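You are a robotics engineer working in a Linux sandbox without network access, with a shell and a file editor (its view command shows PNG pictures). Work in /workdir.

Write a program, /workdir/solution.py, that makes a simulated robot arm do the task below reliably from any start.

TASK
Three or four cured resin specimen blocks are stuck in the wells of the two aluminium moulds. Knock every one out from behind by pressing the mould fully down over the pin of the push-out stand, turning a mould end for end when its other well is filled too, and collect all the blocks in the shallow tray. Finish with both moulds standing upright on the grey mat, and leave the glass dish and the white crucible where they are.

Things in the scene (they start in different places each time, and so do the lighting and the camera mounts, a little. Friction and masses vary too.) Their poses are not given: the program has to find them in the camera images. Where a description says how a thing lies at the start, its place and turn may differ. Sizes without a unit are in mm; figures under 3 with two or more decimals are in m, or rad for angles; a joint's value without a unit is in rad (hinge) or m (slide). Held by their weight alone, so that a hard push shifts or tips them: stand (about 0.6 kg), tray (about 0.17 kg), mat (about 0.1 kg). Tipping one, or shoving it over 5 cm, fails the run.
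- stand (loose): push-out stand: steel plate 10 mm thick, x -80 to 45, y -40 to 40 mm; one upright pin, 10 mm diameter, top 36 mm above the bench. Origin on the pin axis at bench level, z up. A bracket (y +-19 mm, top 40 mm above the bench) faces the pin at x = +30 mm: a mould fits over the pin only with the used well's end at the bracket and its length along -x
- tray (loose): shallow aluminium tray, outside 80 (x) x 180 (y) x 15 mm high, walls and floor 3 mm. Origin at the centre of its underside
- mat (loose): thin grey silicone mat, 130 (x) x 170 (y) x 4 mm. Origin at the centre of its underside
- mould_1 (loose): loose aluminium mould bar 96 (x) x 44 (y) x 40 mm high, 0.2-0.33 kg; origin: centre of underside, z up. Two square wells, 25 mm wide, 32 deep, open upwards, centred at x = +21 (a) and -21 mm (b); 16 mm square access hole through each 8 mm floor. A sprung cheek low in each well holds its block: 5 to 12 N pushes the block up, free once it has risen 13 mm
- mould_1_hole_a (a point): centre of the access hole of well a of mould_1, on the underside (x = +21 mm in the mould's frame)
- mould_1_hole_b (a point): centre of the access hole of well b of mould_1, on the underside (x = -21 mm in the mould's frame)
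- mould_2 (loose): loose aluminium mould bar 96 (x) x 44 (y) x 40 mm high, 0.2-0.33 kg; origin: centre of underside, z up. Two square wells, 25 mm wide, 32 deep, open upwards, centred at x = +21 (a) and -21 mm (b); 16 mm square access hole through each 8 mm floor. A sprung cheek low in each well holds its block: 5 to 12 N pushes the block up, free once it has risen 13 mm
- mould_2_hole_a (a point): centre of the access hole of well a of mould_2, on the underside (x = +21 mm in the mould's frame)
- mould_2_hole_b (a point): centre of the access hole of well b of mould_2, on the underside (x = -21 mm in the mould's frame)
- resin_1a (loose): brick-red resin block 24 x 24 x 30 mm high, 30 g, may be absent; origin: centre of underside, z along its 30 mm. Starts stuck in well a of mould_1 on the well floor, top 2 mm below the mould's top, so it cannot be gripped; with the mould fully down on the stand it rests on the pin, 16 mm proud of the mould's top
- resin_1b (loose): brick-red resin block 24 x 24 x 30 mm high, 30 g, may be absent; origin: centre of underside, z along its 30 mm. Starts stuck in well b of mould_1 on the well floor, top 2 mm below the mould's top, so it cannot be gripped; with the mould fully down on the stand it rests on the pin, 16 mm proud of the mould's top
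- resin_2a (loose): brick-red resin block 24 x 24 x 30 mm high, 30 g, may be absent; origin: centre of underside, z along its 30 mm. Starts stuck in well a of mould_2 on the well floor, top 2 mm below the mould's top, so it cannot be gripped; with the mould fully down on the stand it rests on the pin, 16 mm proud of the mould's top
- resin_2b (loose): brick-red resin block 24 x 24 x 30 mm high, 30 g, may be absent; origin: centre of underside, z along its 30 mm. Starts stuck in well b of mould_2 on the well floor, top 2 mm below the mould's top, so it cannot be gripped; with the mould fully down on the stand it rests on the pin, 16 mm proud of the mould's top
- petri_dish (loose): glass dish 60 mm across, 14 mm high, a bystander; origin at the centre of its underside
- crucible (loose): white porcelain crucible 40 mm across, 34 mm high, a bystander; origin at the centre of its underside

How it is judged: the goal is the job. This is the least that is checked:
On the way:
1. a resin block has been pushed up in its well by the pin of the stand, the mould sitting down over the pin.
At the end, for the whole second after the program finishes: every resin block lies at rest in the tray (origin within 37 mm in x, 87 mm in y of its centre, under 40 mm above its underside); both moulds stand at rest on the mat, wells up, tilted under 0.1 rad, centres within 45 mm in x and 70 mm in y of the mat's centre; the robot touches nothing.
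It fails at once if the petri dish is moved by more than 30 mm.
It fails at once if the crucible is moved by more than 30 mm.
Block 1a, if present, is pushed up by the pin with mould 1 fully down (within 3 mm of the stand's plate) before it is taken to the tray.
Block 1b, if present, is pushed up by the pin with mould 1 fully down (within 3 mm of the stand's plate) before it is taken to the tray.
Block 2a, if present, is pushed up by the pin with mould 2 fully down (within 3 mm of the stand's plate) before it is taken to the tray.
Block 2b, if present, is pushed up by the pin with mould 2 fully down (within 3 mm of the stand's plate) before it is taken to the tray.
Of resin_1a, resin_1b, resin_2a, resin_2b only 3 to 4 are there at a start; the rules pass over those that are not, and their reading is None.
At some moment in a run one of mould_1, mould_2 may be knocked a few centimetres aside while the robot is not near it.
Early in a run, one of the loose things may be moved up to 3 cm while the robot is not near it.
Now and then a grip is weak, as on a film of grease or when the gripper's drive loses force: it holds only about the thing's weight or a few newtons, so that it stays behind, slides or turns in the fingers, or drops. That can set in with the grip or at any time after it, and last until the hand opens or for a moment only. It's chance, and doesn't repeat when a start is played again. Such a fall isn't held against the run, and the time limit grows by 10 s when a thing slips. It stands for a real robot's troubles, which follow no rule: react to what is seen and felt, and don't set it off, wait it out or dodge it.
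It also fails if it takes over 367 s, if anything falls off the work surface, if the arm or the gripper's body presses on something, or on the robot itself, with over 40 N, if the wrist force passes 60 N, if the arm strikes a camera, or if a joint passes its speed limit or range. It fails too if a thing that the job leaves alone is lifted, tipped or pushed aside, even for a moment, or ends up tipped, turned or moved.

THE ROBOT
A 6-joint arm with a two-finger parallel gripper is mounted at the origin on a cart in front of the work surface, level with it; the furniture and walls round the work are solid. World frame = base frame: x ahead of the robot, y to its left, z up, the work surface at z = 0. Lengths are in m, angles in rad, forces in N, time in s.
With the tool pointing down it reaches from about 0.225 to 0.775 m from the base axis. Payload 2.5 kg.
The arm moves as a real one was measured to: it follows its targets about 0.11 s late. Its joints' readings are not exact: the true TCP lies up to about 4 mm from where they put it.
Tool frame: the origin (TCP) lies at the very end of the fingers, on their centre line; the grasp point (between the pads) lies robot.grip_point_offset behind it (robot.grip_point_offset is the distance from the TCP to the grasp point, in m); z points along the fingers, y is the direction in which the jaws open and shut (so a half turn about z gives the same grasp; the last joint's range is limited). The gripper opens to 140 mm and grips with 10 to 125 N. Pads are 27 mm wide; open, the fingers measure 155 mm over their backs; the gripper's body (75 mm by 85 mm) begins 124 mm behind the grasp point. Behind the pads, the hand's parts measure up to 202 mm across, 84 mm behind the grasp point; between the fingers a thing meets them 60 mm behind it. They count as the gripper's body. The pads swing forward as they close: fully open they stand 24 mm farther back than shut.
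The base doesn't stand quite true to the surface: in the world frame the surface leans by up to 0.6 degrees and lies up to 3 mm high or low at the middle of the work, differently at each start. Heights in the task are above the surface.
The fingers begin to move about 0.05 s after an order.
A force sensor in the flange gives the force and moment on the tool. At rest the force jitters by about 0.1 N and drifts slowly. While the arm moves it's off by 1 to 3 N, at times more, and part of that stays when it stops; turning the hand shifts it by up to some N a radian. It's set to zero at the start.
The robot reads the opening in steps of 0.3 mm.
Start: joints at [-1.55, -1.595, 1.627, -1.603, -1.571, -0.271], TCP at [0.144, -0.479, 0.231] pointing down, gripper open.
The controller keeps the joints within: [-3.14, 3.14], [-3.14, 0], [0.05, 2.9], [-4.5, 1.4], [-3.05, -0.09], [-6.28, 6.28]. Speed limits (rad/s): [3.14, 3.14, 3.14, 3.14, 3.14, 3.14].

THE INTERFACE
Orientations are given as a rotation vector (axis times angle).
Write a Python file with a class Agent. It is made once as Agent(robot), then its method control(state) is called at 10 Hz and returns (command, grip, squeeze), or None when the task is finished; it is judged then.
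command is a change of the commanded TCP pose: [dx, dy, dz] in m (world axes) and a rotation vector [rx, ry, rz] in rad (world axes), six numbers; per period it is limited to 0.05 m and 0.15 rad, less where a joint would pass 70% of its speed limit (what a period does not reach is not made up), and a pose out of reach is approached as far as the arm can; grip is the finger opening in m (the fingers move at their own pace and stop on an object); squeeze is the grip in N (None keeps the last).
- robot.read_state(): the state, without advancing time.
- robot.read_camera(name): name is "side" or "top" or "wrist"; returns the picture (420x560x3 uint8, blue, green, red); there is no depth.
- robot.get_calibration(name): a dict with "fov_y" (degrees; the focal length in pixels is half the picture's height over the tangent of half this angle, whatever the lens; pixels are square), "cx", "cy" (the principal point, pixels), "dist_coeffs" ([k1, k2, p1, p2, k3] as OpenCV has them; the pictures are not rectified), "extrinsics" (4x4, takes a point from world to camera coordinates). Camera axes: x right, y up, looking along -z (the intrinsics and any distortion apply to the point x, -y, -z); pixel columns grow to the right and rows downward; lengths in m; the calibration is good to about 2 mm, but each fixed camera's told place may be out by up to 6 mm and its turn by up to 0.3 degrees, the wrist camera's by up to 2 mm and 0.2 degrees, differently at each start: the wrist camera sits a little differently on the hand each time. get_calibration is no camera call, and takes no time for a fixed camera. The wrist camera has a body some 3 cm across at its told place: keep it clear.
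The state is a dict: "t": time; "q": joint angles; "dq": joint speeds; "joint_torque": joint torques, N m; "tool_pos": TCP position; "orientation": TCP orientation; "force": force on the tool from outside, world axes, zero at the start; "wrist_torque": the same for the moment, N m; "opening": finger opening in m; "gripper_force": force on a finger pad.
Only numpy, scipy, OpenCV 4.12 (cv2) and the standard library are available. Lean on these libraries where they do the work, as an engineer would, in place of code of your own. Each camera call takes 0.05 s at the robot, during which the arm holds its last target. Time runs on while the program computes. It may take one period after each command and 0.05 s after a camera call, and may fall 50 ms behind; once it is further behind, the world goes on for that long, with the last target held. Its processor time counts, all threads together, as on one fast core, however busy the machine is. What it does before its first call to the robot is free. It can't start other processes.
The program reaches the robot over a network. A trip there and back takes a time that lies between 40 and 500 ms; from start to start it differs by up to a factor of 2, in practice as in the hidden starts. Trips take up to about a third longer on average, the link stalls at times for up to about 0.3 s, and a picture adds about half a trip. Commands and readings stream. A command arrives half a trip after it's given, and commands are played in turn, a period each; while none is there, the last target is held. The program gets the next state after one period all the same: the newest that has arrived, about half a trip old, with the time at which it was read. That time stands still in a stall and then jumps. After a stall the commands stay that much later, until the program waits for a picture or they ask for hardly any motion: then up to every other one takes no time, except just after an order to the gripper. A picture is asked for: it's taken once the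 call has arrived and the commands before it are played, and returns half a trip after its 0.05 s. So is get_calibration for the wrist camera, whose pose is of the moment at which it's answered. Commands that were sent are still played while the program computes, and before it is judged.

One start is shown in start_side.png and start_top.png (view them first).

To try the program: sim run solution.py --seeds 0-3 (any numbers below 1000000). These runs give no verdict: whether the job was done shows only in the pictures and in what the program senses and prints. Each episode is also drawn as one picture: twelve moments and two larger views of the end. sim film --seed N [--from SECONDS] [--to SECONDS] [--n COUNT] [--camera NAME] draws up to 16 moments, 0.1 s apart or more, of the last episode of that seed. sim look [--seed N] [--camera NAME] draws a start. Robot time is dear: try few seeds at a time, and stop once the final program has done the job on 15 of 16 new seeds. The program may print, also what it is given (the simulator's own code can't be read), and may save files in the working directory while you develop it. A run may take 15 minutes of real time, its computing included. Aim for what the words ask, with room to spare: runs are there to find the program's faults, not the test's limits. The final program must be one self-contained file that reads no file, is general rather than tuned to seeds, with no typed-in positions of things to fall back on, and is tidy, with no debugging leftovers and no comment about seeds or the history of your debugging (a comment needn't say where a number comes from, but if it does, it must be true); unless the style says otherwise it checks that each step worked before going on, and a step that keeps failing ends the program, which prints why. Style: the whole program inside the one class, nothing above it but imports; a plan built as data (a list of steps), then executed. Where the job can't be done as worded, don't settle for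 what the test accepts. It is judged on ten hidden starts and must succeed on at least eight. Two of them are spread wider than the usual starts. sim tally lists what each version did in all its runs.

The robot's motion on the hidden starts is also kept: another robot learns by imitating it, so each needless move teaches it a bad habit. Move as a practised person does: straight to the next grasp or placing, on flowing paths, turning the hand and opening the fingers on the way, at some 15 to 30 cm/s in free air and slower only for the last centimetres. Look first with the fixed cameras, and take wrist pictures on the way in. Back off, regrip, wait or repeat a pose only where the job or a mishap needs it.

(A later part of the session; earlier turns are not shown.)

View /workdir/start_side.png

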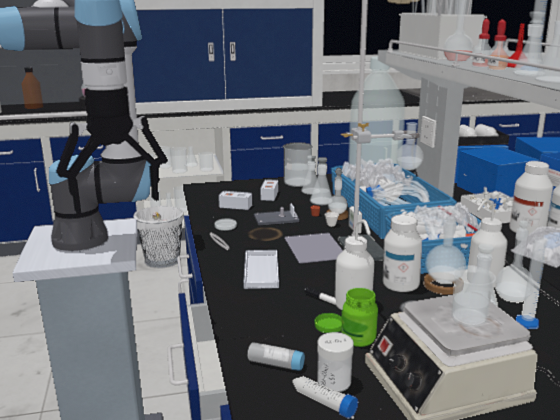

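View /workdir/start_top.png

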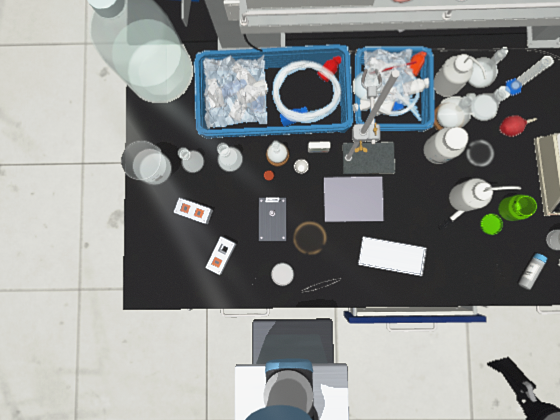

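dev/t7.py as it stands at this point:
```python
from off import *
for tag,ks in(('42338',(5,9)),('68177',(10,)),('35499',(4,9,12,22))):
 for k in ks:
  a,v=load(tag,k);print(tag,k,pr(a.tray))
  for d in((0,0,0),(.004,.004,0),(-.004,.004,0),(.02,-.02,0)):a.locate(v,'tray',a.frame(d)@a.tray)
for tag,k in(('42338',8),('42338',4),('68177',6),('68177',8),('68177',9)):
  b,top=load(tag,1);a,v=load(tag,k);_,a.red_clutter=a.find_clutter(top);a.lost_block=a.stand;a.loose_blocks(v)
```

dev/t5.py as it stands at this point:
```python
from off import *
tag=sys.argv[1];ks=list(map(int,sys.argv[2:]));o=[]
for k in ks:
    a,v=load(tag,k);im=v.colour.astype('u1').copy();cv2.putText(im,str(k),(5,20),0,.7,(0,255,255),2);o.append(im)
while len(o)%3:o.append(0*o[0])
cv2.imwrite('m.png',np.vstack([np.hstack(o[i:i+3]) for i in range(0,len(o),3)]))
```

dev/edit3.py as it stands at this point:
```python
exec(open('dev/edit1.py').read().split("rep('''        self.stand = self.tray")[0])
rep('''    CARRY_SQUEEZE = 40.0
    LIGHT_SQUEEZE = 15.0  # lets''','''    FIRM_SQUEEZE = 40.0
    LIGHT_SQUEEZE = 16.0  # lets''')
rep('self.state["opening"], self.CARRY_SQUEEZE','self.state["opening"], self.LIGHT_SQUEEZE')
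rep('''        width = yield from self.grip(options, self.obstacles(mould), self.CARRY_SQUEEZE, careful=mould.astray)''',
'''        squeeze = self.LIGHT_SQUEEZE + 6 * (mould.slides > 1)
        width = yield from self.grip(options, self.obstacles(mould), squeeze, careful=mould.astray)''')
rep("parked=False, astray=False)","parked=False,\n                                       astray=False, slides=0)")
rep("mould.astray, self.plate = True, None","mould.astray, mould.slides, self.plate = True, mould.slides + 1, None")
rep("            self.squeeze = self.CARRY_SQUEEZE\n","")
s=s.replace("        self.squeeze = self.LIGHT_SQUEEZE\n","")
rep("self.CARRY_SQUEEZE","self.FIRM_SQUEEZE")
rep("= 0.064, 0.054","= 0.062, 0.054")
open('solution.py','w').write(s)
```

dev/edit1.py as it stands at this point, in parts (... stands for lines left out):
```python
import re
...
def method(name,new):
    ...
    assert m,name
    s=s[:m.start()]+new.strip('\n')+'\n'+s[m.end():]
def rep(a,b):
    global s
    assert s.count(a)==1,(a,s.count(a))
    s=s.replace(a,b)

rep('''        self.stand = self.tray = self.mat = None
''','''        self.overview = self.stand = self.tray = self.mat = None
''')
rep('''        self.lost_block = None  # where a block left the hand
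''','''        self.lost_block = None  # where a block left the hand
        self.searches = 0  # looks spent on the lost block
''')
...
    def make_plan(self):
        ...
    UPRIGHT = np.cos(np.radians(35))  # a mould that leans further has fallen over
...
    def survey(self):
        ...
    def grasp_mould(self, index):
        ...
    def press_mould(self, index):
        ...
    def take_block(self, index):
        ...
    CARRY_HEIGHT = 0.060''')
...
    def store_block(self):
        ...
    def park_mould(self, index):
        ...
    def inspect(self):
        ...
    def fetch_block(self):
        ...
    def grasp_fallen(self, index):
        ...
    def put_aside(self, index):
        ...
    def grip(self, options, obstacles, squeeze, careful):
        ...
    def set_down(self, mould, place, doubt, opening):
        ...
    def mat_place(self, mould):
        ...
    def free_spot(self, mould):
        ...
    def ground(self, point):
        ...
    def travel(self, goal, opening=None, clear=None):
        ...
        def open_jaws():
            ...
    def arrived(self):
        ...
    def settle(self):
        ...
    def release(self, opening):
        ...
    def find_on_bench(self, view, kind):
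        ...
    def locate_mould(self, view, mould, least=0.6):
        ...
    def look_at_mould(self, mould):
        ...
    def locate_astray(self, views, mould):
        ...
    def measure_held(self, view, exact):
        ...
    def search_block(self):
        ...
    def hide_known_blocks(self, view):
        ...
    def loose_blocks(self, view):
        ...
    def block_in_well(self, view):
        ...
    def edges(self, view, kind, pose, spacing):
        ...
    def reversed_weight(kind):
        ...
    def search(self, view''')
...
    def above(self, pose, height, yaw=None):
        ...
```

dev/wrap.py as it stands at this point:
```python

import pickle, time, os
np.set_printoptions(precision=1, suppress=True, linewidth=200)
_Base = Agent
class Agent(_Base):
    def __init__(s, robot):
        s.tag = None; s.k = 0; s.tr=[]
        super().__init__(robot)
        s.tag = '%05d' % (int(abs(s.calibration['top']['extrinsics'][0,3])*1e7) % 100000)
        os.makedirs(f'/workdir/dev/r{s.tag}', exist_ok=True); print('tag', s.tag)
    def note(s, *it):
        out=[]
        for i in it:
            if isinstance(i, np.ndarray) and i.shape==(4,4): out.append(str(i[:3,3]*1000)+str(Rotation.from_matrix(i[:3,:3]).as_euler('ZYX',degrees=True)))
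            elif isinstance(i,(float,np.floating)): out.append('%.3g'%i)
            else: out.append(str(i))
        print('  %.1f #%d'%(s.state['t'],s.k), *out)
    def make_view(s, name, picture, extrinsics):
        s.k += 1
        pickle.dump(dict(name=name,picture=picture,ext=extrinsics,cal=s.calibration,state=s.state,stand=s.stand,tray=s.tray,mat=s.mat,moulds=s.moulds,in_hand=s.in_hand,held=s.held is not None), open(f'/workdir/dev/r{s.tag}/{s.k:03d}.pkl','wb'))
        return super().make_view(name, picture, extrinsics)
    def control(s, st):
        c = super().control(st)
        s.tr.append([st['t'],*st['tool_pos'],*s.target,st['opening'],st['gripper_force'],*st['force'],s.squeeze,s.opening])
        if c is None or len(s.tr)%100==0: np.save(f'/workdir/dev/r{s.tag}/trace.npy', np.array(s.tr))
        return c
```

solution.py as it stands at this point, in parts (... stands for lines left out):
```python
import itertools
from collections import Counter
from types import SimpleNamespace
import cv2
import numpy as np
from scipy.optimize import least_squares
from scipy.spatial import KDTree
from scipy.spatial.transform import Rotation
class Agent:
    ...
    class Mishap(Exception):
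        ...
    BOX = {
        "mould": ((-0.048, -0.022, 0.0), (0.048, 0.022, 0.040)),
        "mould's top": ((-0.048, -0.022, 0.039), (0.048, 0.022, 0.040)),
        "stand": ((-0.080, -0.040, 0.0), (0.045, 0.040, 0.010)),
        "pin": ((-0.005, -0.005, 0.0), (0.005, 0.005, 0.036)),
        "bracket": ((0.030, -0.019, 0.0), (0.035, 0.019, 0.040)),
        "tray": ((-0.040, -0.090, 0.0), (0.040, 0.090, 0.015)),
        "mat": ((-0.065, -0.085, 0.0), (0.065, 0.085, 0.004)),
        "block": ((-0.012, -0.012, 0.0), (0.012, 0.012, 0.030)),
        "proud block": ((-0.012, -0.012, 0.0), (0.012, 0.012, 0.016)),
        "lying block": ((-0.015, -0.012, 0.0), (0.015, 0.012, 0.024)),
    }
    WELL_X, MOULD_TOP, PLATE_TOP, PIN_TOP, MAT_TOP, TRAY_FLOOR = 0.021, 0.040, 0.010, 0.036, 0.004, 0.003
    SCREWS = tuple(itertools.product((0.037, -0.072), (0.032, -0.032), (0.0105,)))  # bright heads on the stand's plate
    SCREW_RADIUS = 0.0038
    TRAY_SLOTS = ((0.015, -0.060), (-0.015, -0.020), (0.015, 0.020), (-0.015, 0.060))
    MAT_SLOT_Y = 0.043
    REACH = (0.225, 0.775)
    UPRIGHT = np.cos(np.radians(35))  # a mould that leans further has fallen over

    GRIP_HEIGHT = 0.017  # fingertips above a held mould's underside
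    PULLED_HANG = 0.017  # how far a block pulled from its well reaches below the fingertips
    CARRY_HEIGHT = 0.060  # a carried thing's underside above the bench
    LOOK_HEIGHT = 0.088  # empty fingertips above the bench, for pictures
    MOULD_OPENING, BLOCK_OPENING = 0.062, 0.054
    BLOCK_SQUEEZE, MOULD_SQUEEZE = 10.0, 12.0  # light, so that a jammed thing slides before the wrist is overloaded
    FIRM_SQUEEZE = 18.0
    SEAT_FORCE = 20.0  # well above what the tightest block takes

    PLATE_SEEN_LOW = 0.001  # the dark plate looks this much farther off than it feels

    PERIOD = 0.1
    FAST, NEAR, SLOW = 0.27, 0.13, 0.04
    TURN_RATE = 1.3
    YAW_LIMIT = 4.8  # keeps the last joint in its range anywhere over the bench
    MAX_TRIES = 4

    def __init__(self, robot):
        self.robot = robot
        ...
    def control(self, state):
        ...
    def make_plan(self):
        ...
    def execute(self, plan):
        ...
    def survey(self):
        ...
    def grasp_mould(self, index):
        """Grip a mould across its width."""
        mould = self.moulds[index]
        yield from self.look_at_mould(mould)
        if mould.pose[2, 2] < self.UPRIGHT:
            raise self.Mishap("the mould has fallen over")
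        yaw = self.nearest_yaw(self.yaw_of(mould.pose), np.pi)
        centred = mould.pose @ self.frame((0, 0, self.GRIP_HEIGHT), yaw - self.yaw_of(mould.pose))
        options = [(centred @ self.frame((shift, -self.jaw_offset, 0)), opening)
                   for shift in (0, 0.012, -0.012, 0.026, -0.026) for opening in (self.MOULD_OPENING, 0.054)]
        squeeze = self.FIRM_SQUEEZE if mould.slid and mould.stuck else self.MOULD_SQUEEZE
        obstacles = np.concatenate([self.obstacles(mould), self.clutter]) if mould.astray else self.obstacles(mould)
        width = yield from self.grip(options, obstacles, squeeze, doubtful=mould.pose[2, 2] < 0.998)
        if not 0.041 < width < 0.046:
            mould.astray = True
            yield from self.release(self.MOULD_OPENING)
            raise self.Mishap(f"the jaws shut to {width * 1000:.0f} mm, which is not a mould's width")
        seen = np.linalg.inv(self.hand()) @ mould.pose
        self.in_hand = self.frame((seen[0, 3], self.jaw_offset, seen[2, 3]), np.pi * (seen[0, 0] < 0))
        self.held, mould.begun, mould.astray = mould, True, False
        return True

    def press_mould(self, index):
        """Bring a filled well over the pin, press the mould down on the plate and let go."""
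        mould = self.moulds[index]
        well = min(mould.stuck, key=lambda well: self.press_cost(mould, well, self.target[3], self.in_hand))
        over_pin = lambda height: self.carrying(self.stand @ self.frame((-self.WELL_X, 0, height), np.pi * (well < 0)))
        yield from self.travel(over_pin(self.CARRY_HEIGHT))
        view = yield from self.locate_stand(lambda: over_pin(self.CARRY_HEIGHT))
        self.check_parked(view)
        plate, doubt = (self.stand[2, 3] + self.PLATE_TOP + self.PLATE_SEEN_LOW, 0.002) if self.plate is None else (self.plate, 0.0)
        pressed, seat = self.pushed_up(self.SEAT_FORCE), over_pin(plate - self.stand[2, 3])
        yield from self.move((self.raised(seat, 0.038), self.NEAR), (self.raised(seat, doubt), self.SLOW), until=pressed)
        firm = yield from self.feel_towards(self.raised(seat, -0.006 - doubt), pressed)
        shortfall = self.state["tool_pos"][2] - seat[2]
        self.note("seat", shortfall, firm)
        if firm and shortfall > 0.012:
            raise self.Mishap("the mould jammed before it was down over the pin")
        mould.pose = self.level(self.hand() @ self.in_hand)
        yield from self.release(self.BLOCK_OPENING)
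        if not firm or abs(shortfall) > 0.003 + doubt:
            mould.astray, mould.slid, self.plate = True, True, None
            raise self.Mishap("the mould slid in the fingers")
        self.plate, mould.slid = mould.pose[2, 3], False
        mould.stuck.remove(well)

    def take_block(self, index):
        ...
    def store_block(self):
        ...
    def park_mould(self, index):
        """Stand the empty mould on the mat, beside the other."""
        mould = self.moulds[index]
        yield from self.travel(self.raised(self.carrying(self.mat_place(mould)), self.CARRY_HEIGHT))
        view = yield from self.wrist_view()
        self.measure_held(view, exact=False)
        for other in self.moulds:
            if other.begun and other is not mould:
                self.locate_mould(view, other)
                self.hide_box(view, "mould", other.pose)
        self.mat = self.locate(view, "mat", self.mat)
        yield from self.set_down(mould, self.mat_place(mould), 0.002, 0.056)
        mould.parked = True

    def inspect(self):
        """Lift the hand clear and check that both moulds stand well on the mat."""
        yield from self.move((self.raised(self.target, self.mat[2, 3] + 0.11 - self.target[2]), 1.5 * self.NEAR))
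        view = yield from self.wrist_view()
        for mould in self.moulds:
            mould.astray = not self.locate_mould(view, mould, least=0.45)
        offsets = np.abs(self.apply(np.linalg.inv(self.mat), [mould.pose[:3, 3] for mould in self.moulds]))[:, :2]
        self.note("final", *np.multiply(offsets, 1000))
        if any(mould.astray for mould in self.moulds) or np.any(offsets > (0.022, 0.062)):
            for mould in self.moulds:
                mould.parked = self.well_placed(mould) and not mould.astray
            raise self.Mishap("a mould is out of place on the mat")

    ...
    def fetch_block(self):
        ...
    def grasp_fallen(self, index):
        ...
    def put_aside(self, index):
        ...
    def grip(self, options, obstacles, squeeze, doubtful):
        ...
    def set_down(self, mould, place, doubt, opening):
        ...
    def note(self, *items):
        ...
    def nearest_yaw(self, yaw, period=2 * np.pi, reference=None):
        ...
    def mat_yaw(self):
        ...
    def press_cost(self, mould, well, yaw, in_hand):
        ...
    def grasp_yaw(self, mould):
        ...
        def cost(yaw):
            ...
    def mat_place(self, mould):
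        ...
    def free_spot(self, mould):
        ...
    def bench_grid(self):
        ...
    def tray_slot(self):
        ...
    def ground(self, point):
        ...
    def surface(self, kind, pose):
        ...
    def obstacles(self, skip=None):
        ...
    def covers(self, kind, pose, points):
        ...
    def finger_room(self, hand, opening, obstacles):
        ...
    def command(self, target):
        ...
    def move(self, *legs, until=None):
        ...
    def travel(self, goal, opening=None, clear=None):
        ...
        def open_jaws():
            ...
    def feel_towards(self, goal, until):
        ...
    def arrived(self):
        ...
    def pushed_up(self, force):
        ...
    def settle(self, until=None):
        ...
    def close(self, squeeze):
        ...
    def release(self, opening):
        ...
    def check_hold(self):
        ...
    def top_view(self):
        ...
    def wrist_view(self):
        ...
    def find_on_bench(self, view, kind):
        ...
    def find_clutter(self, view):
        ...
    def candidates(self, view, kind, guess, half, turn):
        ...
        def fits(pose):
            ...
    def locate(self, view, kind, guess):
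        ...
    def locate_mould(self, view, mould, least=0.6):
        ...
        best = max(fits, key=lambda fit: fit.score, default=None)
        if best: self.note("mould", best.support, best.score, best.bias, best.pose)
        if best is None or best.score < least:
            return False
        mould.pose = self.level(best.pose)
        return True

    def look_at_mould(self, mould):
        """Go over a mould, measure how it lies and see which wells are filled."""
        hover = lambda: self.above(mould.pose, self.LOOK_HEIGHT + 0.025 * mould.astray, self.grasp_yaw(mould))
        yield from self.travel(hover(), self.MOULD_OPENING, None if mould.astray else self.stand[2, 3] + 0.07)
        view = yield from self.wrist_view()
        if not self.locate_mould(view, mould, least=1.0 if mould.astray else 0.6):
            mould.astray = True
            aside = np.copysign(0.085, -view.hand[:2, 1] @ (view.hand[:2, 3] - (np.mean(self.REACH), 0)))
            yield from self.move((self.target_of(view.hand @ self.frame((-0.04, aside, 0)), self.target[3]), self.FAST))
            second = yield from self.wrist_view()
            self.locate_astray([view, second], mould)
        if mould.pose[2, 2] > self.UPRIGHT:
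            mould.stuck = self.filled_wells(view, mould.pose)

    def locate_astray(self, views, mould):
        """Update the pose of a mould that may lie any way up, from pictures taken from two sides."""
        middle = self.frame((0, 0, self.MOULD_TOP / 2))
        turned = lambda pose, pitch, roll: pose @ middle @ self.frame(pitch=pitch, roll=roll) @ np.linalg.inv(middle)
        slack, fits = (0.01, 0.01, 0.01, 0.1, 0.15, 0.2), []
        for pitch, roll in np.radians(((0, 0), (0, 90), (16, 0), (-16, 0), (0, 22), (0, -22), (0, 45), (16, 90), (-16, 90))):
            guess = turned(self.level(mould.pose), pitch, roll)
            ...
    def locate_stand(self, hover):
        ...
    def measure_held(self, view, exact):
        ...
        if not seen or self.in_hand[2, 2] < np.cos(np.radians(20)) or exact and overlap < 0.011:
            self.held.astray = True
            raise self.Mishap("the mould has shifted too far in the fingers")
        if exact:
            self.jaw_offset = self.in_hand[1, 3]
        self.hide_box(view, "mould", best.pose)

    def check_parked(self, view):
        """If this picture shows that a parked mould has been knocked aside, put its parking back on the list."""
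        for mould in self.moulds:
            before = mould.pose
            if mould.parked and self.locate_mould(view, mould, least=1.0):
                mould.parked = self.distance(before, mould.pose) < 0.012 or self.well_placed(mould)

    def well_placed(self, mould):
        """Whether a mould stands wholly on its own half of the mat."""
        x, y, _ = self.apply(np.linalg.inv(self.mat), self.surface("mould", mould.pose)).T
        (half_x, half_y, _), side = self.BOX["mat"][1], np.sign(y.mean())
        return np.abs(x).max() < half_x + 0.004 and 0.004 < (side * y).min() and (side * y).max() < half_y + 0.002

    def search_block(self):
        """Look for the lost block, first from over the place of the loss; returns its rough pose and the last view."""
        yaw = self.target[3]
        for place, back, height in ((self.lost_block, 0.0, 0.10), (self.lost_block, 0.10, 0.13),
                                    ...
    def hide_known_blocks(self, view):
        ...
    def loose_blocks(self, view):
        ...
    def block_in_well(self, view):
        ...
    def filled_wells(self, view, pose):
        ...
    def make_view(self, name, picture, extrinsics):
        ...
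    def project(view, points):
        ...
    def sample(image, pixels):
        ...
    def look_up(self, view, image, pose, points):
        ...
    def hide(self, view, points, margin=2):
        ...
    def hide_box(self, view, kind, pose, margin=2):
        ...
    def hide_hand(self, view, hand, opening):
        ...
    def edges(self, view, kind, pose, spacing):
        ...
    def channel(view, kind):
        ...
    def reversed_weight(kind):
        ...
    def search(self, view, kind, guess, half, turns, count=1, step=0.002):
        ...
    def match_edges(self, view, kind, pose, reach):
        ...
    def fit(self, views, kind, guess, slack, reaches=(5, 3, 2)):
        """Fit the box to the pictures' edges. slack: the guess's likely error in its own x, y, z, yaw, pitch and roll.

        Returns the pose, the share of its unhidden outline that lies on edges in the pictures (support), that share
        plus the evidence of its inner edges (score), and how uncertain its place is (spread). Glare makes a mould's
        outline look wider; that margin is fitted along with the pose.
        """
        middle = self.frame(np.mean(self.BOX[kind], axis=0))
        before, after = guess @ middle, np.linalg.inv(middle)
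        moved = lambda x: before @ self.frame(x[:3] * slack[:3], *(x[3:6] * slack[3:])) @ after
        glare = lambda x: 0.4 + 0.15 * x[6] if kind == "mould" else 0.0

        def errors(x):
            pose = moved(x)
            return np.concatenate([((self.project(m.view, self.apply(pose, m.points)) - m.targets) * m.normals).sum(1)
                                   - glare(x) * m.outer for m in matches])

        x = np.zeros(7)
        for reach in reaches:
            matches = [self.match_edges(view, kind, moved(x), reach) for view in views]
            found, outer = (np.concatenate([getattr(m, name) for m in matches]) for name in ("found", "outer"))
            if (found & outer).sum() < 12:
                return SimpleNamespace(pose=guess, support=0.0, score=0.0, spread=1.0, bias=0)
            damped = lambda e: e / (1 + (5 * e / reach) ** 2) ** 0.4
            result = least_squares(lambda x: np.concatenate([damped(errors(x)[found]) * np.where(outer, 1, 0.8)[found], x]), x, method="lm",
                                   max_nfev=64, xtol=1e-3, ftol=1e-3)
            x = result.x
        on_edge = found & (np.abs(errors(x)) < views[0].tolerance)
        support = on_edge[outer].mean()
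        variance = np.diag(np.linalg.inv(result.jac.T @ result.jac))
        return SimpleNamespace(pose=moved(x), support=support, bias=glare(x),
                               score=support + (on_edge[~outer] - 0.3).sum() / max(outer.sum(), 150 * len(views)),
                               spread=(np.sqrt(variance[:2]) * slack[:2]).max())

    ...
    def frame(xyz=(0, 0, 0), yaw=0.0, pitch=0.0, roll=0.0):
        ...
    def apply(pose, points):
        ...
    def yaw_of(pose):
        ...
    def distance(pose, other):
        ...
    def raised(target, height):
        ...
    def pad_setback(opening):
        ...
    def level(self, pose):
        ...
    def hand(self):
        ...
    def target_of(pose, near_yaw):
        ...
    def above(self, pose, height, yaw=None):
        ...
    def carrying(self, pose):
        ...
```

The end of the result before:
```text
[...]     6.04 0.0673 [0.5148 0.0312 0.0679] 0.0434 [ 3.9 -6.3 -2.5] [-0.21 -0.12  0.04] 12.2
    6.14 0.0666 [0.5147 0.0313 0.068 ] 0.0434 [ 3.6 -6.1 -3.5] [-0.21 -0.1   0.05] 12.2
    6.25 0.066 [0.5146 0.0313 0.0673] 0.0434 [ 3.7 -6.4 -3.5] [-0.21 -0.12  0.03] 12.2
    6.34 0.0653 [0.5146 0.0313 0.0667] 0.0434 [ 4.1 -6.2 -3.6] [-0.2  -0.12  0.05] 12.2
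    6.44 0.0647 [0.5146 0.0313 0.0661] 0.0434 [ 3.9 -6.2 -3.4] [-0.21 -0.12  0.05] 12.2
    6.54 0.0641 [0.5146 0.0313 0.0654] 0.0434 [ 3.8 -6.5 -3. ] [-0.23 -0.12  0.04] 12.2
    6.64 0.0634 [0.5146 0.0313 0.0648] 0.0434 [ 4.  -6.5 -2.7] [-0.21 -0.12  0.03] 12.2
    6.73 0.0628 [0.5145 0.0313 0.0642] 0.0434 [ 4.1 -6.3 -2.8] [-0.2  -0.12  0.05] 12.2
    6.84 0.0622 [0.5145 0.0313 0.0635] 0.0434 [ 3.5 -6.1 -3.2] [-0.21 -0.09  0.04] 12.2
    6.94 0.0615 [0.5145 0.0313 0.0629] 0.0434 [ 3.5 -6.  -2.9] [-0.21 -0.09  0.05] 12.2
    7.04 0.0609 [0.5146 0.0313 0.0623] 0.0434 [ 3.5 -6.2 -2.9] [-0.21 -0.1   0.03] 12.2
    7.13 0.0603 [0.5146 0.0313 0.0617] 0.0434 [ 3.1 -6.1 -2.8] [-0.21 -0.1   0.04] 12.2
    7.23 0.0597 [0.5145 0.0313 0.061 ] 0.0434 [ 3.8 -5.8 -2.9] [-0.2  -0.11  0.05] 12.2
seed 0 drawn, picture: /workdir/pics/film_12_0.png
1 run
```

```bash
cd /workdir; python3 - <<'E'
exec(open('dev/edit1.py').read().split("rep('''        self.stand = self.tray")[0])
rep('''0.4 + 0.15 * x[6] if kind == "mould" else 0.0''','''{"mould": 0.4 + 0.15 * x[6], "tray": 0.8}.get(kind, 0.0)''')
rep('''Glare makes a mould's
        outline look wider; that margin is fitted along with the pose.''','''Glare makes aluminium
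        look wider by a fraction of a pixel; for a mould that margin is fitted along with the pose.''')
open('solution.py','w').write(s)
E
python3 dev/t7.py | grep tray | awk 'NR%4==1'
sed -i 's/z=max(s.p\[2\]-0.0007,s.st\[.tool_pos.\]\[2\]-0.002)/z=s.p[2]-0.0005/' dev/p4.py; sim run dev/p4.py --seeds 0
```

```text
tray 1.0 0.00021512317590333715 [ 407.8 -325.6   -0.6][-1.8  0.   0.1]
tray 1.0 0.00016834854880315073 [ 411.1 -330.3   -1. ][-1.6  0.   0. ]
tray 0.9238095238095239 0.00017115865637700877 [ 435.6 -356.3   -6.9][-10.4  -0.   -0. ]
tray 0.9393939393939394 0.00016837800636729719 [ 418.1 -374.2    0.3][-7.  0. -0.]
tray 0.94 0.00014910082331801326 [ 418.3 -374.     0.4][-7.2  0.  -0. ]
tray 0.94 0.0001478654095533859 [ 418.5 -374.3    0.4][-7.2  0.   0. ]
tray 1.0 0.00020692619219011738 [ 429.1 -396.6   -8.4][-4.5 -0.  -0.1]
seed 0: ran (8.69 s)
  peaks (forces smoothed over 0.04 s; joint_speed as a share of its limit): {'wrist_N': 15.61, 'joint_speed': 0.53}
  printed:
    5.74 0.0545 [0.5147 0.0313 0.0646] 0.0434 [ 4.6 -7.  -2. ] [-0.24 -0.13  0.04] 12.1
    5.83 0.054 [0.5145 0.0313 0.0582] 0.0434 [ 4.1 -6.6 -3.9] [-0.21 -0.13  0.04] 12.1
    5.94 0.0535 [0.5144 0.0313 0.0548] 0.0434 [ 4.3 -7.  -3.4] [-0.24 -0.11  0.04] 12.1
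    6.04 0.053 [0.5145 0.0313 0.054 ] 0.0434 [ 4.1 -6.8 -2.8] [-0.23 -0.12  0.04] 12.1
    6.14 0.0525 [0.5145 0.0313 0.0535] 0.0434 [ 3.9 -6.5 -3. ] [-0.23 -0.12  0.05] 12.1
    6.25 0.052 [0.5145 0.0313 0.053 ] 0.0434 [ 3.9 -6.6 -3.1] [-0.23 -0.13  0.04] 12.1
    6.34 0.0515 [0.5145 0.0313 0.0525] 0.0434 [ 4.3 -6.5 -3.2] [-0.21 -0.13  0.05] 12.1
    6.44 0.051 [0.5147 0.0312 0.0522] 0.0434 [ 3.3 -6.3  0.7] [-0.19 -0.02  0.05] 12.5
    6.54 0.0505 [0.5149 0.0312 0.0519] 0.0434 [ 2.8 -6.5  3.2] [-0.19  0.04  0.05] 12.6
    6.64 0.05 [0.5149 0.0312 0.0515] 0.0434 [ 2.8 -6.6  4. ] [-0.18  0.1   0.04] 12.6
    6.73 0.0495 [0.515  0.0312 0.0511] 0.0434 [ 2.7 -6.5  4.4] [-0.19  0.14  0.05] 12.7
    6.84 0.049 [0.5149 0.0312 0.0505] 0.0434 [ 2.  -6.3  3.9] [-0.22  0.21  0.04] 12.7
    6.94 0.0485 [0.5149 0.0312 0.05  ] 0.0434 [ 1.9 -6.2  4.2] [-0.23  0.25  0.05] 12.7
    7.04 0.048 [0.5149 0.0312 0.0495] 0.0434 [ 1.7 -6.4  4.3] [-0.25  0.28  0.04] 12.8
    7.13 0.0475 [0.5149 0.0311 0.0491] 0.0434 [ 1.3 -6.4  4.5] [-0.26  0.32  0.04] 12.8
    7.23 0.047 [0.5149 0.0312 0.0486] 0.0434 [ 1.7 -6.1  4.5] [-0.26  0.35  0.05] 12.8
seed 0 drawn, picture: /workdir/pics/film_13_0.png
1 run
```

```bash
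cd /workdir; sed -i 's/MOULD_SQUEEZE = 10.0, 12.0/MOULD_SQUEEZE = 10.0, 13.0/' solution.py; sed -i 's/len(s.tr)%100==0/len(s.tr)%10==0/' dev/wrap.py; . dev/mk.sh
mk "{('press_mould',1):19,('press_mould',3):17,('press_mould',5):16,('store_block',3):15,('park_mould',1):7}"; sim run dev/run.py --seeds 1
```

```text
seed 1: ran (195.45 s, 15.15 s of it while the program computed)
  peaks (forces smoothed over 0.04 s; joint_speed as a share of its limit): {'wrist_N': 27.05, 'joint_speed': 0.6}
  printed:
    tag 42338
      5.5 #2 mould 0.853 1.36 0.374 [590.4 201.2  -1.8][43.9  0.1  0. ]
    INJECT ('press_mould', 1) 8.8 [555.2   8.4  76.4]
      9.5 #3 held 0.341 0.128 0.383 [  1.8  -2.  -17.6][ 0.4 -0.   0. ]
      9.5 #3 held again 0.801 1.21 0.278 [ -1.5   0.3 -57. ][  0.8 -10.6  -0. ]
    9.5 s, press_mould: the mould has shifted too far in the fingers
    10.9 s, put_aside: the mould slipped out of the fingers
      12.1 #4 mould 0.511 0.416 0.378 [530.6 -58.2  -1.8][13.3  0.   0. ]
      13.6 #5 astray 0.966 1.43 [542.3 -71.2  18.4][ 17.2 -13.7  -0.1]
      25.7 #6 held 0.892 1.6 0.411 [ -0.1   1.4 -17.1][-0.   0.5 -0. ]
      25.7 #6 stand 1 1.11 0.000225 0 [561.9 -66.4  -5.1][13.1  0.   0. ]
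      28.0 #6 seat 0.000775 True
      32.0 #7 tray 1 0.00021 [ 407.8 -325.6   -0.5][-1.7  0.   0. ]
      33.1 #7 store [ 1.2  3.8 -0.9] 12.2
      36.9 #8 mould 0.839 1.34 0.395 [544.9 -73.7   6.1][13.3  0.   0. ]
    INJECT ('press_mould', 3) 40.2 [543.6 -72.3  71.7]
    41.3 s, press_mould: the mould slipped out of the fingers
      43.8 #9 mould 0.465 0.559 0.36 [504.5 -75.7  -8.5][97.8 -0.   0. ]
      45.4 #10 astray 0.825 1.02 [487.5 -76.3  30.3][98.1 -0.  91.1]
    45.4 s, grasp_mould: the mould has fallen over
      63.6 #10 park 0.000696 True
      67.7 #11 mould 1 0.815 0.374 [536.1 113.1  -2.9][12.3  0.   0. ]
      69.2 #12 astray 1 1.35 [536.5 113.2  37.6][  12.2    1.1 -178.8]
    69.2 s, grasp_mould: the mould has fallen over
      87.0 #12 park 0.00684 True
      91.1 #13 mould 0.505 0.5 0.349 [534.7 132.8  22.4][11.1  0.  -0. ]
      92.7 #14 astray 0.946 1.05 [535.7 110.2  19.6][ 11.1   0.4 -89. ]
    92.7 s, grasp_mould: the mould has fallen over
      109.7 #14 park 0.0067 True
      113.7 #15 mould 1 1.26 0.379 [536.2 123.3  -2.9][14.   0.1 -0. ]
      119.0 #16 held 0.963 1.65 0.387 [ -0.1   1.4 -17. ][-0.1  0.8  0. ]
      119.0 #16 stand 1 1.08 0.000314 0 [566.5 -68.2  -3.9][13.9  0.  -0. ]
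      121.3 #16 seat 6.31e-05 True
      125.3 #17 tray 1 0.000165 [ 409.9 -328.9   -0.7][-1.9  0.   0. ]
      126.4 #17 store [-5.2  1.9  0.1] 12.2
      129.1 #18 mould 0.623 1.07 0.359 [542.4 -64.    6.1][178.4  -0.   -0. ]
    INJECT ('park_mould', 1) 131.3 [542.2 -62.6  31. ]
    132.4 s, park_mould: the mould slipped out of the fingers
      134.6 #19 mould 0.899 1.22 0.531 [542.8 -67.5   3.4][-175.8   -0.     0. ]
      138.3 #20 held 0.963 1.54 0.457 [  0.2   1.4 -14.5][ 0.1 -0.4 -0. ]
      138.3 #20 mat 1 0.00017 [ 627.1 -250.5   -4.4][ 0.8  0.  -0. ]
      140.6 #20 park -0.000793 True
      144.6 #21 mould 0.993 1.48 0.337 [522.8 302.   -2.4][-75.9   0.1  -0. ]
    INJECT ('press_mould', 5) 147.8 [530.4 167.4  72.9]
    149.3 s, press_mould: the mould slipped out of the fingers
      151.1 #22 mould 0.64 0.553 0.367 [526.   17.2  -6.2][-23.    0.1  -0. ]
      152.7 #23 astray 0.992 1.48 [528.5  23.   -3.1][-23.1   1.8  -1. ]
      158.7 #24 held 0.881 1.59 0.42 [  0.2   1.3 -17.6][ 0.2 -0.1  0. ]
      158.7 #24 stand 0.988 1.09 0.000287 0 [561.3 -64.6  -5.7][13.9  0.   0. ]
      158.7 #24 mould 0.743 1.22 0.379 [ 618.8 -291.5   -1.4][-178.4   -0.     0.1]
      161.1 #24 seat -0.00058 True
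    INJECT ('store_block', 3) 163.9 [ 488.7 -198.3   79.5]
      164.8 #25 tray 1 0.000186 [ 408.  -325.7   -1.2][-1.7  0.   0. ]
    165.4 s, store_block: the block slipped out of the fingers
      166.9 #26 mould 0.702 1.33 0.448 [541.2 -67.3   6.5][13.5  0.   0.1]
      166.9 #26 loose
      168.6 #27 loose [ 419.2 -321.5    1.8][0. 0. 0.]
      169.9 #28 block 0.75 [ 418.2 -319.9    1.1][-81.1   0.   -0. ]
      172.0 #29 mould 0.957 1.35 0.34 [542.2 -69.3   8.1][13.8  0.   0. ]
      177.2 #30 held 0.925 1.6 0.381 [ -0.8   1.4 -18.1][0.1 0.7 0. ]
      177.2 #30 stand 1 1.09 0.000321 0 [566.2 -66.1  -4.2][14.5  0.  -0. ]
      177.2 #30 mould 0.817 1.61 0.373 [ 621.8 -294.5   -1.2][-179.    -0.     0.1]
      179.4 #30 seat 0.000689 True
      183.2 #31 tray 1 0.000259 [ 410.7 -329.    -2.2][-1.9  0.1 -0. ]
      184.4 #31 store [-5.1  2.5 -0.5] 12.2
      186.8 #32 mould 0.942 1.4 0.345 [546.5 -71.8   7.7][-165.3    0.     0. ]
      190.1 #33 held 0.963 1.53 0.367 [  0.1   1.5 -18.4][ 0.  -0.3 -0. ]
      190.1 #33 mould 0.649 1.29 0.436 [ 620.3 -294.     1.2][-179.    0.    0.]
      190.1 #33 mat 1 0.000174 [ 627.3 -250.3   -4.5][0.8 0.1 0. ]
      192.1 #33 park -7.1e-05 True
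      193.9 #34 mould 0.696 1.27 0.413 [ 619.8 -293.3    2.2][-179.    0.    0.]
      193.9 #34 mould 0.992 1.41 0.358 [ 619.1 -207.7   -0.3][-179.4   -0.     0. ]
      193.9 #34 final [ 8.2 42.8] [ 7.7 42.8]
    Done: 4 blocks in the tray, both moulds on the mat.
seed 1 drawn, picture: /workdir/pics/film_14_1.png
1 run
```

```bash
cd /workdir; python3 dev/t5.py 42338 4 9 10 11 12 13 26 27 28; sim film --seed 1 --from 45 --to 67 --n 16
```

View /workdir/m.png

```text
picture: /workdir/pics/part_0_1.png
```

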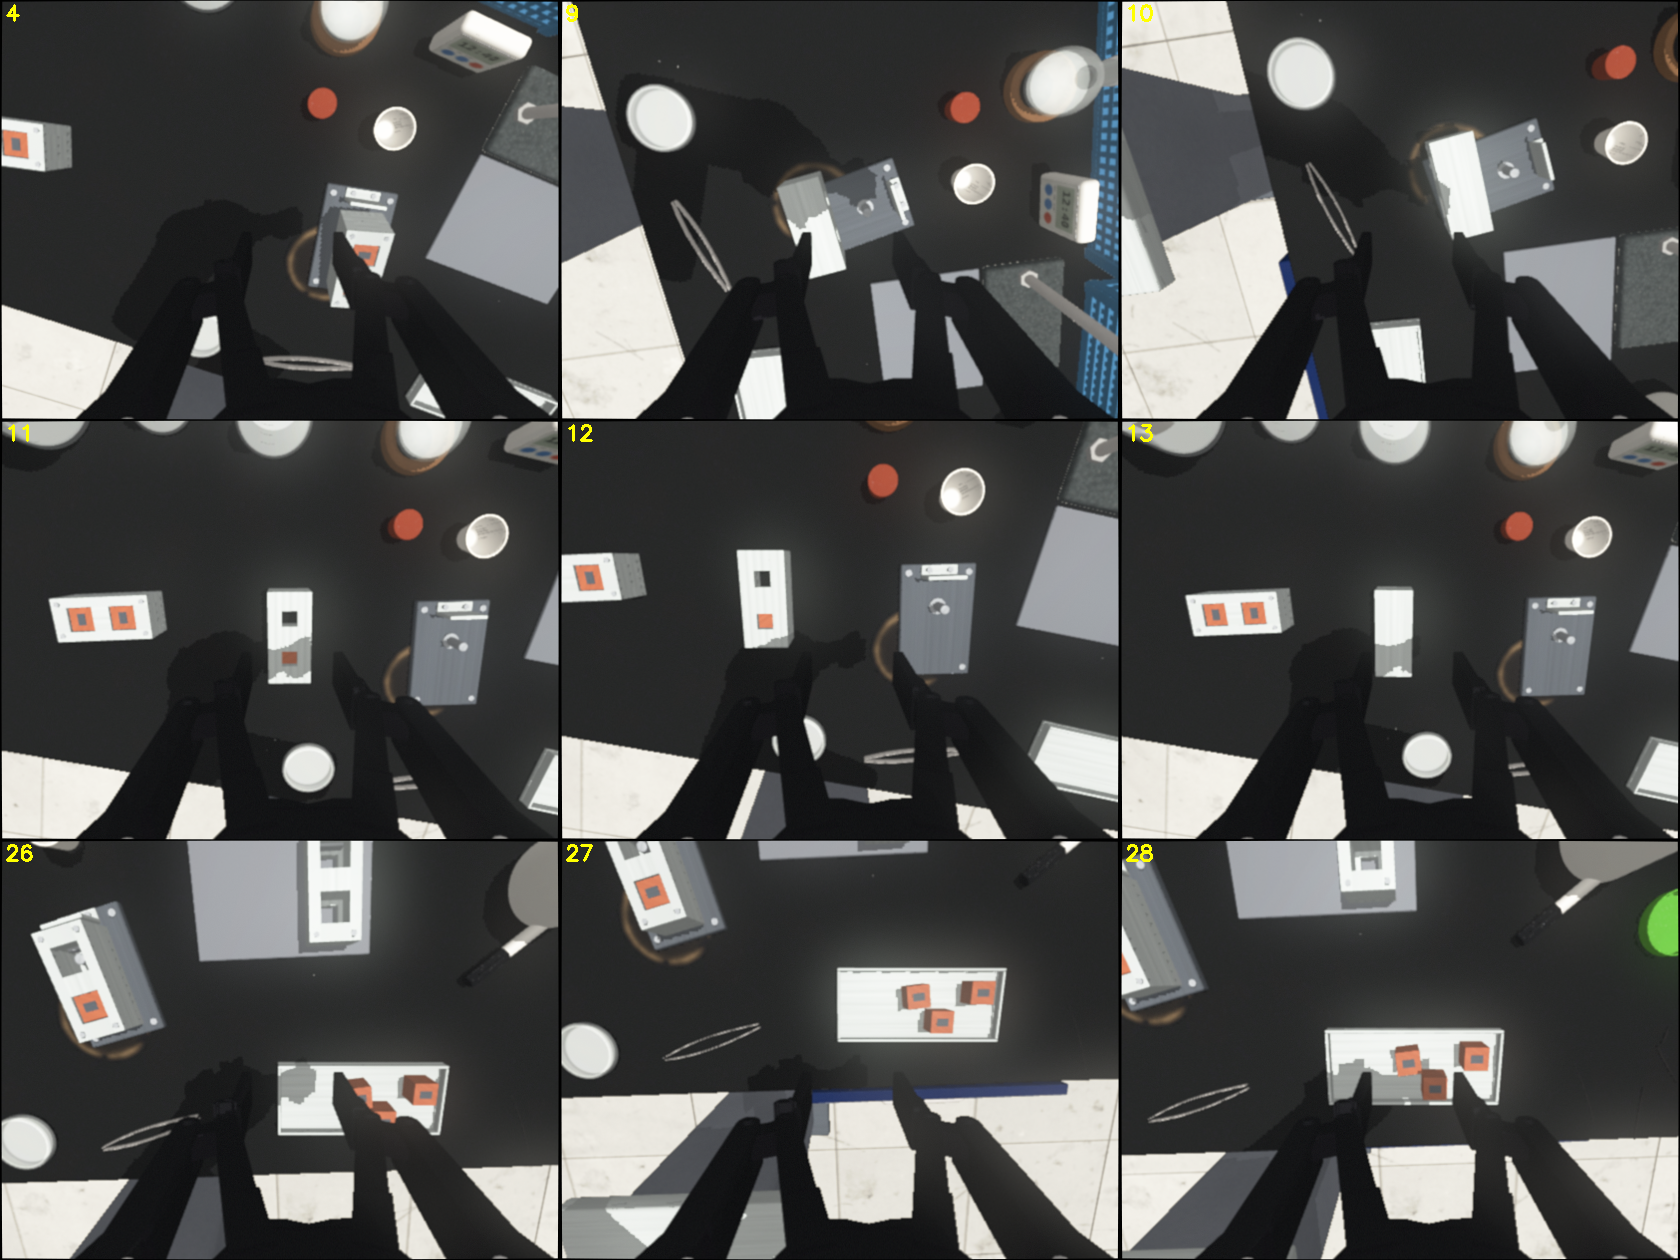

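```bash
cd /workdir; cat > dev/edit8.py <<'E'
exec(open('dev/edit1.py').read().split("rep('''        self.stand = self.tray")[0])
rep("0.27, 0.13, 0.04","0.27, 0.16, 0.04")
rep("1.5 * self.NEAR","self.NEAR")
method('locate_mould','''
    def locate_mould(self, view, mould, least):
        """Look for a mould standing level near its last pose; returns the score, and updates the pose if that reaches least."""
        others = [other.pose for other in self.moulds if other is not mould and other is not self.held]
        half, turn = (0.1, 88) if mould.astray else (0.07, 60)
        fits = [fit for fit in self.candidates(view, "mould", mould.pose, half, turn)
                if all(self.distance(fit.pose, pose) > 0.035 for pose in others)]
        best = max(fits, key=lambda fit: fit.score, default=SimpleNamespace(score=0.0))
        if fits: self.note("mould", best.support, best.score, best.bias, best.pose)
        if best.score >= least:
            mould.pose = self.level(best.pose)
        return best.score
''')
method('look_at_mould','''
    def look_at_mould(self, mould):
        """Go over a mould, measure how it lies and see which wells are filled; returns the view from above."""
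        hover = self.above(mould.pose, self.LOOK_HEIGHT + 0.025 * mould.astray, self.grasp_yaw(mould))
        yield from self.travel(hover, self.MOULD_OPENING, None if mould.astray else self.stand[2, 3] + 0.07)
        view = yield from self.wrist_view()
        if self.locate_mould(view, mould, least=0.4) < (1.05 if mould.astray else self.SURE):
            mould.astray = True
            along = self.frame((*mould.pose[:2, 3], self.stand[2, 3]), self.nearest_yaw(self.yaw_of(mould.pose), np.pi))
            inwards = np.copysign(0.11, along[:2, 1] @ ((np.mean(self.REACH), 0) - along[:2, 3]))
            yield from self.travel(self.above(along @ self.frame((-0.05, inwards, 0)), self.LOOK_HEIGHT + 0.025))
            self.locate_astray([view, (yield from self.wrist_view())], mould)
        if mould.pose[2, 2] > self.UPRIGHT:
            mould.stuck = self.filled_wells(view, mould.pose)
        return view
''')
rep('''    UPRIGHT =''','''    SURE, LIKELY = 0.9, 0.6  # scores of a mould's fit
    UPRIGHT =''')
rep('''        yield from self.look_at_mould(mould)
''','''        view = yield from self.look_at_mould(mould)
        if not mould.stuck and self.check_parked(view):
            return True
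''')
method('check_parked','''
    def check_parked(self, view):
        """Whether this picture shows a parked mould knocked out of place; if so it is to be parked again."""
        for mould in self.moulds:
            before = mould.pose
            if mould.parked:
                self.locate_mould(view, mould, least=1.0)
                mould.parked = self.distance(before, mould.pose) < 0.012 or self.well_placed(mould)
                if not mould.parked:
                    return True
        return False
''')
rep('''                self.locate_mould(view, other)
''','''                if self.locate_mould(view, other, self.LIKELY) < self.LIKELY and other.parked:
                    other.parked, other.astray, mould.astray = False, True, True
                    raise self.Mishap("the other mould is not where it was put")
''')
rep("mould.astray = not self.locate_mould(view, mould, least=0.45)","mould.astray = self.locate_mould(view, mould, self.LIKELY) < self.LIKELY")
open('solution.py','w').write(s)
E
python3 dev/edit8.py; cat > dev/shift.py <<'E'

_Log = Agent
class Agent(_Log):
    n=0
    def press_mould(s,i):
        d=SH[s.n%len(SH)]; s.n+=1; s.stand=s.stand@s.frame((d[0],d[1],0),d[2]); print('SHIFT',d)
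        return (yield from super().press_mould(i))
    def store_block(s):
        d=SH[s.n%len(SH)]; s.tray=s.tray@s.frame((d[0],d[1],0),d[2])
        return (yield from super().store_block())
    def park_mould(s,i):
        d=SH[s.n%len(SH)]
        if i==0: s.mat=s.mat@s.frame((d[0],d[1],0),d[2])
        return (yield from super().park_mould(i))
E
cat solution.py dev/wrap.py > dev/run.py; echo "SH=[(.035,0,.15),(-.035,0,-.15),(0,.035,.2),(.025,-.025,0)]" >> dev/run.py; cat dev/shift.py >> dev/run.py; sim run dev/run.py --seeds 24
```

```text
seed 24: ran (83.16 s, 3.07 s of it while the program computed)
  peaks (forces smoothed over 0.04 s; joint_speed as a share of its limit): {'wrist_N': 28.82, 'joint_speed': 0.52}
  printed:
    tag 38849
      5.1 #2 mould 0.993 1.35 0.469 [411.8 253.   -0.6][54.3 -0.   0. ]
    SHIFT (0.035, 0, 0.15)
      9.3 #3 held 0.898 1.49 0.396 [  0.1   1.7 -17.8][-179.9   -0.4    0. ]
      9.3 #3 stand 1 1.03 0.000481 0 [494.3  -6.4  -5.5][-10.6   0.    0. ]
      10.4 #4 held 0.906 1.5 0.383 [ -0.5   1.7 -18.5][-179.7   -0.9    0. ]
      10.4 #4 stand 1 1.09 0.000175 0 [494.8  -6.4  -6.9][-10.8   0.    0. ]
      12.2 #4 seat 0.00174 True
      16.1 #5 tray 0.948 0.000145 [ 402.9 -350.1   -4.7][-10.3   0.    0.1]
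      17.3 #5 store [-0.4 -1.7 -0.4] 12.4
      20.3 #6 mould 0.849 1.12 0.476 [475.7  -3.    8.3][169.  -0.   0.]
    SHIFT (-0.035, 0, -0.15)
      25.3 #7 held 0.852 1.38 0.36 [ -0.6   1.7 -18.2][-179.9   -0.2   -0. ]
      25.3 #7 stand 1 1.07 0.000761 0 [494.5  -9.   -7.6][-9.9 -0.  -0. ]
      26.3 #8 held 0.991 1.58 0.356 [ -0.9   1.6 -18.8][-179.8   -0.4   -0. ]
      26.3 #8 stand 0.98 1.09 0.000208 0 [493.6 -10.   -6.4][-10.7   0.    0. ]
      28.0 #8 seat 0.000725 True
      31.6 #9 tray 1 0.000168 [ 399.6 -353.2   -6.2][-10.5   0.    0. ]
      32.9 #9 store [ 1.4  1.  -0.4] 12.5
      35.5 #10 mould 1 1.39 0.467 [473.2  -6.6   7.1][-11.1  -0.1   0. ]
      38.9 #11 held 0.759 1.33 0.403 [ -0.5   1.7 -17.8][-179.8   -0.2    0. ]
      38.9 #11 mat 1 0.00014 [ 580.7 -266.1   -5.9][-1. -0. -0.]
      40.8 #11 park -0.000354 True
      44.4 #12 mould 1 1.27 0.388 [593.5 209.9  -0.4][-46.2  -0.   -0. ]
    SHIFT (0, 0.035, 0.2)
      48.9 #13 held 0.852 1.4 0.399 [ -0.6   1.8 -18.1][-179.8   -0.3    0. ]
      48.9 #13 stand 1 1.08 0.000436 0 [494.8  -7.   -8.3][-10.7   0.    0. ]
      50.0 #14 held 0.916 1.48 0.424 [ -0.9   1.7 -18.4][-179.8   -0.6    0. ]
      50.0 #14 stand 1 1.07 0.000183 0 [495.1  -6.5  -7.3][-10.8  -0.   -0. ]
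      50.0 #14 mould 0 0 0 [ 572.  -309.    -1.9][-1.  0.  0.]
      52.1 #14 seat -0.000475 True
      56.0 #15 tray 0.993 0.000192 [ 402.6 -350.5   -6.3][-10.3  -0.    0. ]
      57.3 #15 store [ 0.2 -1.1 -0.8] 12.5
      59.9 #16 mould 0.835 1.22 0.469 [475.8  -3.4   8.5][169.  -0.  -0.]
    SHIFT (0.025, -0.025, 0)
      64.7 #17 held 0.991 1.6 0.349 [ -0.9   1.6 -18.6][-179.8   -0.3   -0. ]
      64.7 #17 stand 1 1.05 0.000228 0 [492.5  -9.8  -6.2][-10.8   0.    0. ]
      65.7 #18 held 0.981 1.57 0.358 [ -1.    1.6 -18.8][-179.8   -0.4   -0. ]
      65.7 #18 stand 1 1.09 0.000213 0 [493.1  -9.7  -6.5][-10.8   0.    0. ]
      65.7 #18 mould 0.798 1.08 0.421 [ 572.4 -307.7   -1.6][-2. -0.  0.]
      67.7 #18 seat 0.000157 True
      71.1 #19 tray 0.947 0.00017 [ 399.7 -353.5   -7.1][-10.5   0.    0. ]
      72.2 #19 store [ 1.8  1.5 -0.7] 12.5
      74.8 #20 mould 1 1.31 0.461 [472.9  -6.4   7.8][-11.1  -0.1   0. ]
      74.8 #20 mould 0.829 1.2 0.477 [ 572.1 -306.1   -0. ][-1.2 -0.  -0. ]
      78.2 #21 held 0.704 1.28 0.387 [ -0.7   1.6 -18.9][-179.9   -0.2    0. ]
      78.2 #21 mould 0.409 0.939 0.478 [ 572.2 -308.4    1.2][-0.6 -0.   0.1]
      78.2 #21 mat 1 0.000169 [ 580.8 -265.9   -6.6][-1. -0. -0.]
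      79.9 #21 park 0.0007 True
      81.6 #22 mould 0.624 1.11 0.46 [ 572.  -308.4    0.7][-1.1 -0.   0.1]
      81.6 #22 mould 0.906 1.31 0.389 [ 573.8 -223.3   -2.1][-1.1 -0.1  0. ]
      81.6 #22 final [ 8.  42.6] [ 7.7 42.5]
    Done: 4 blocks in the tray, both moulds on the mat.
seed 24 drawn, picture: /workdir/pics/film_15_24.png
1 run
```

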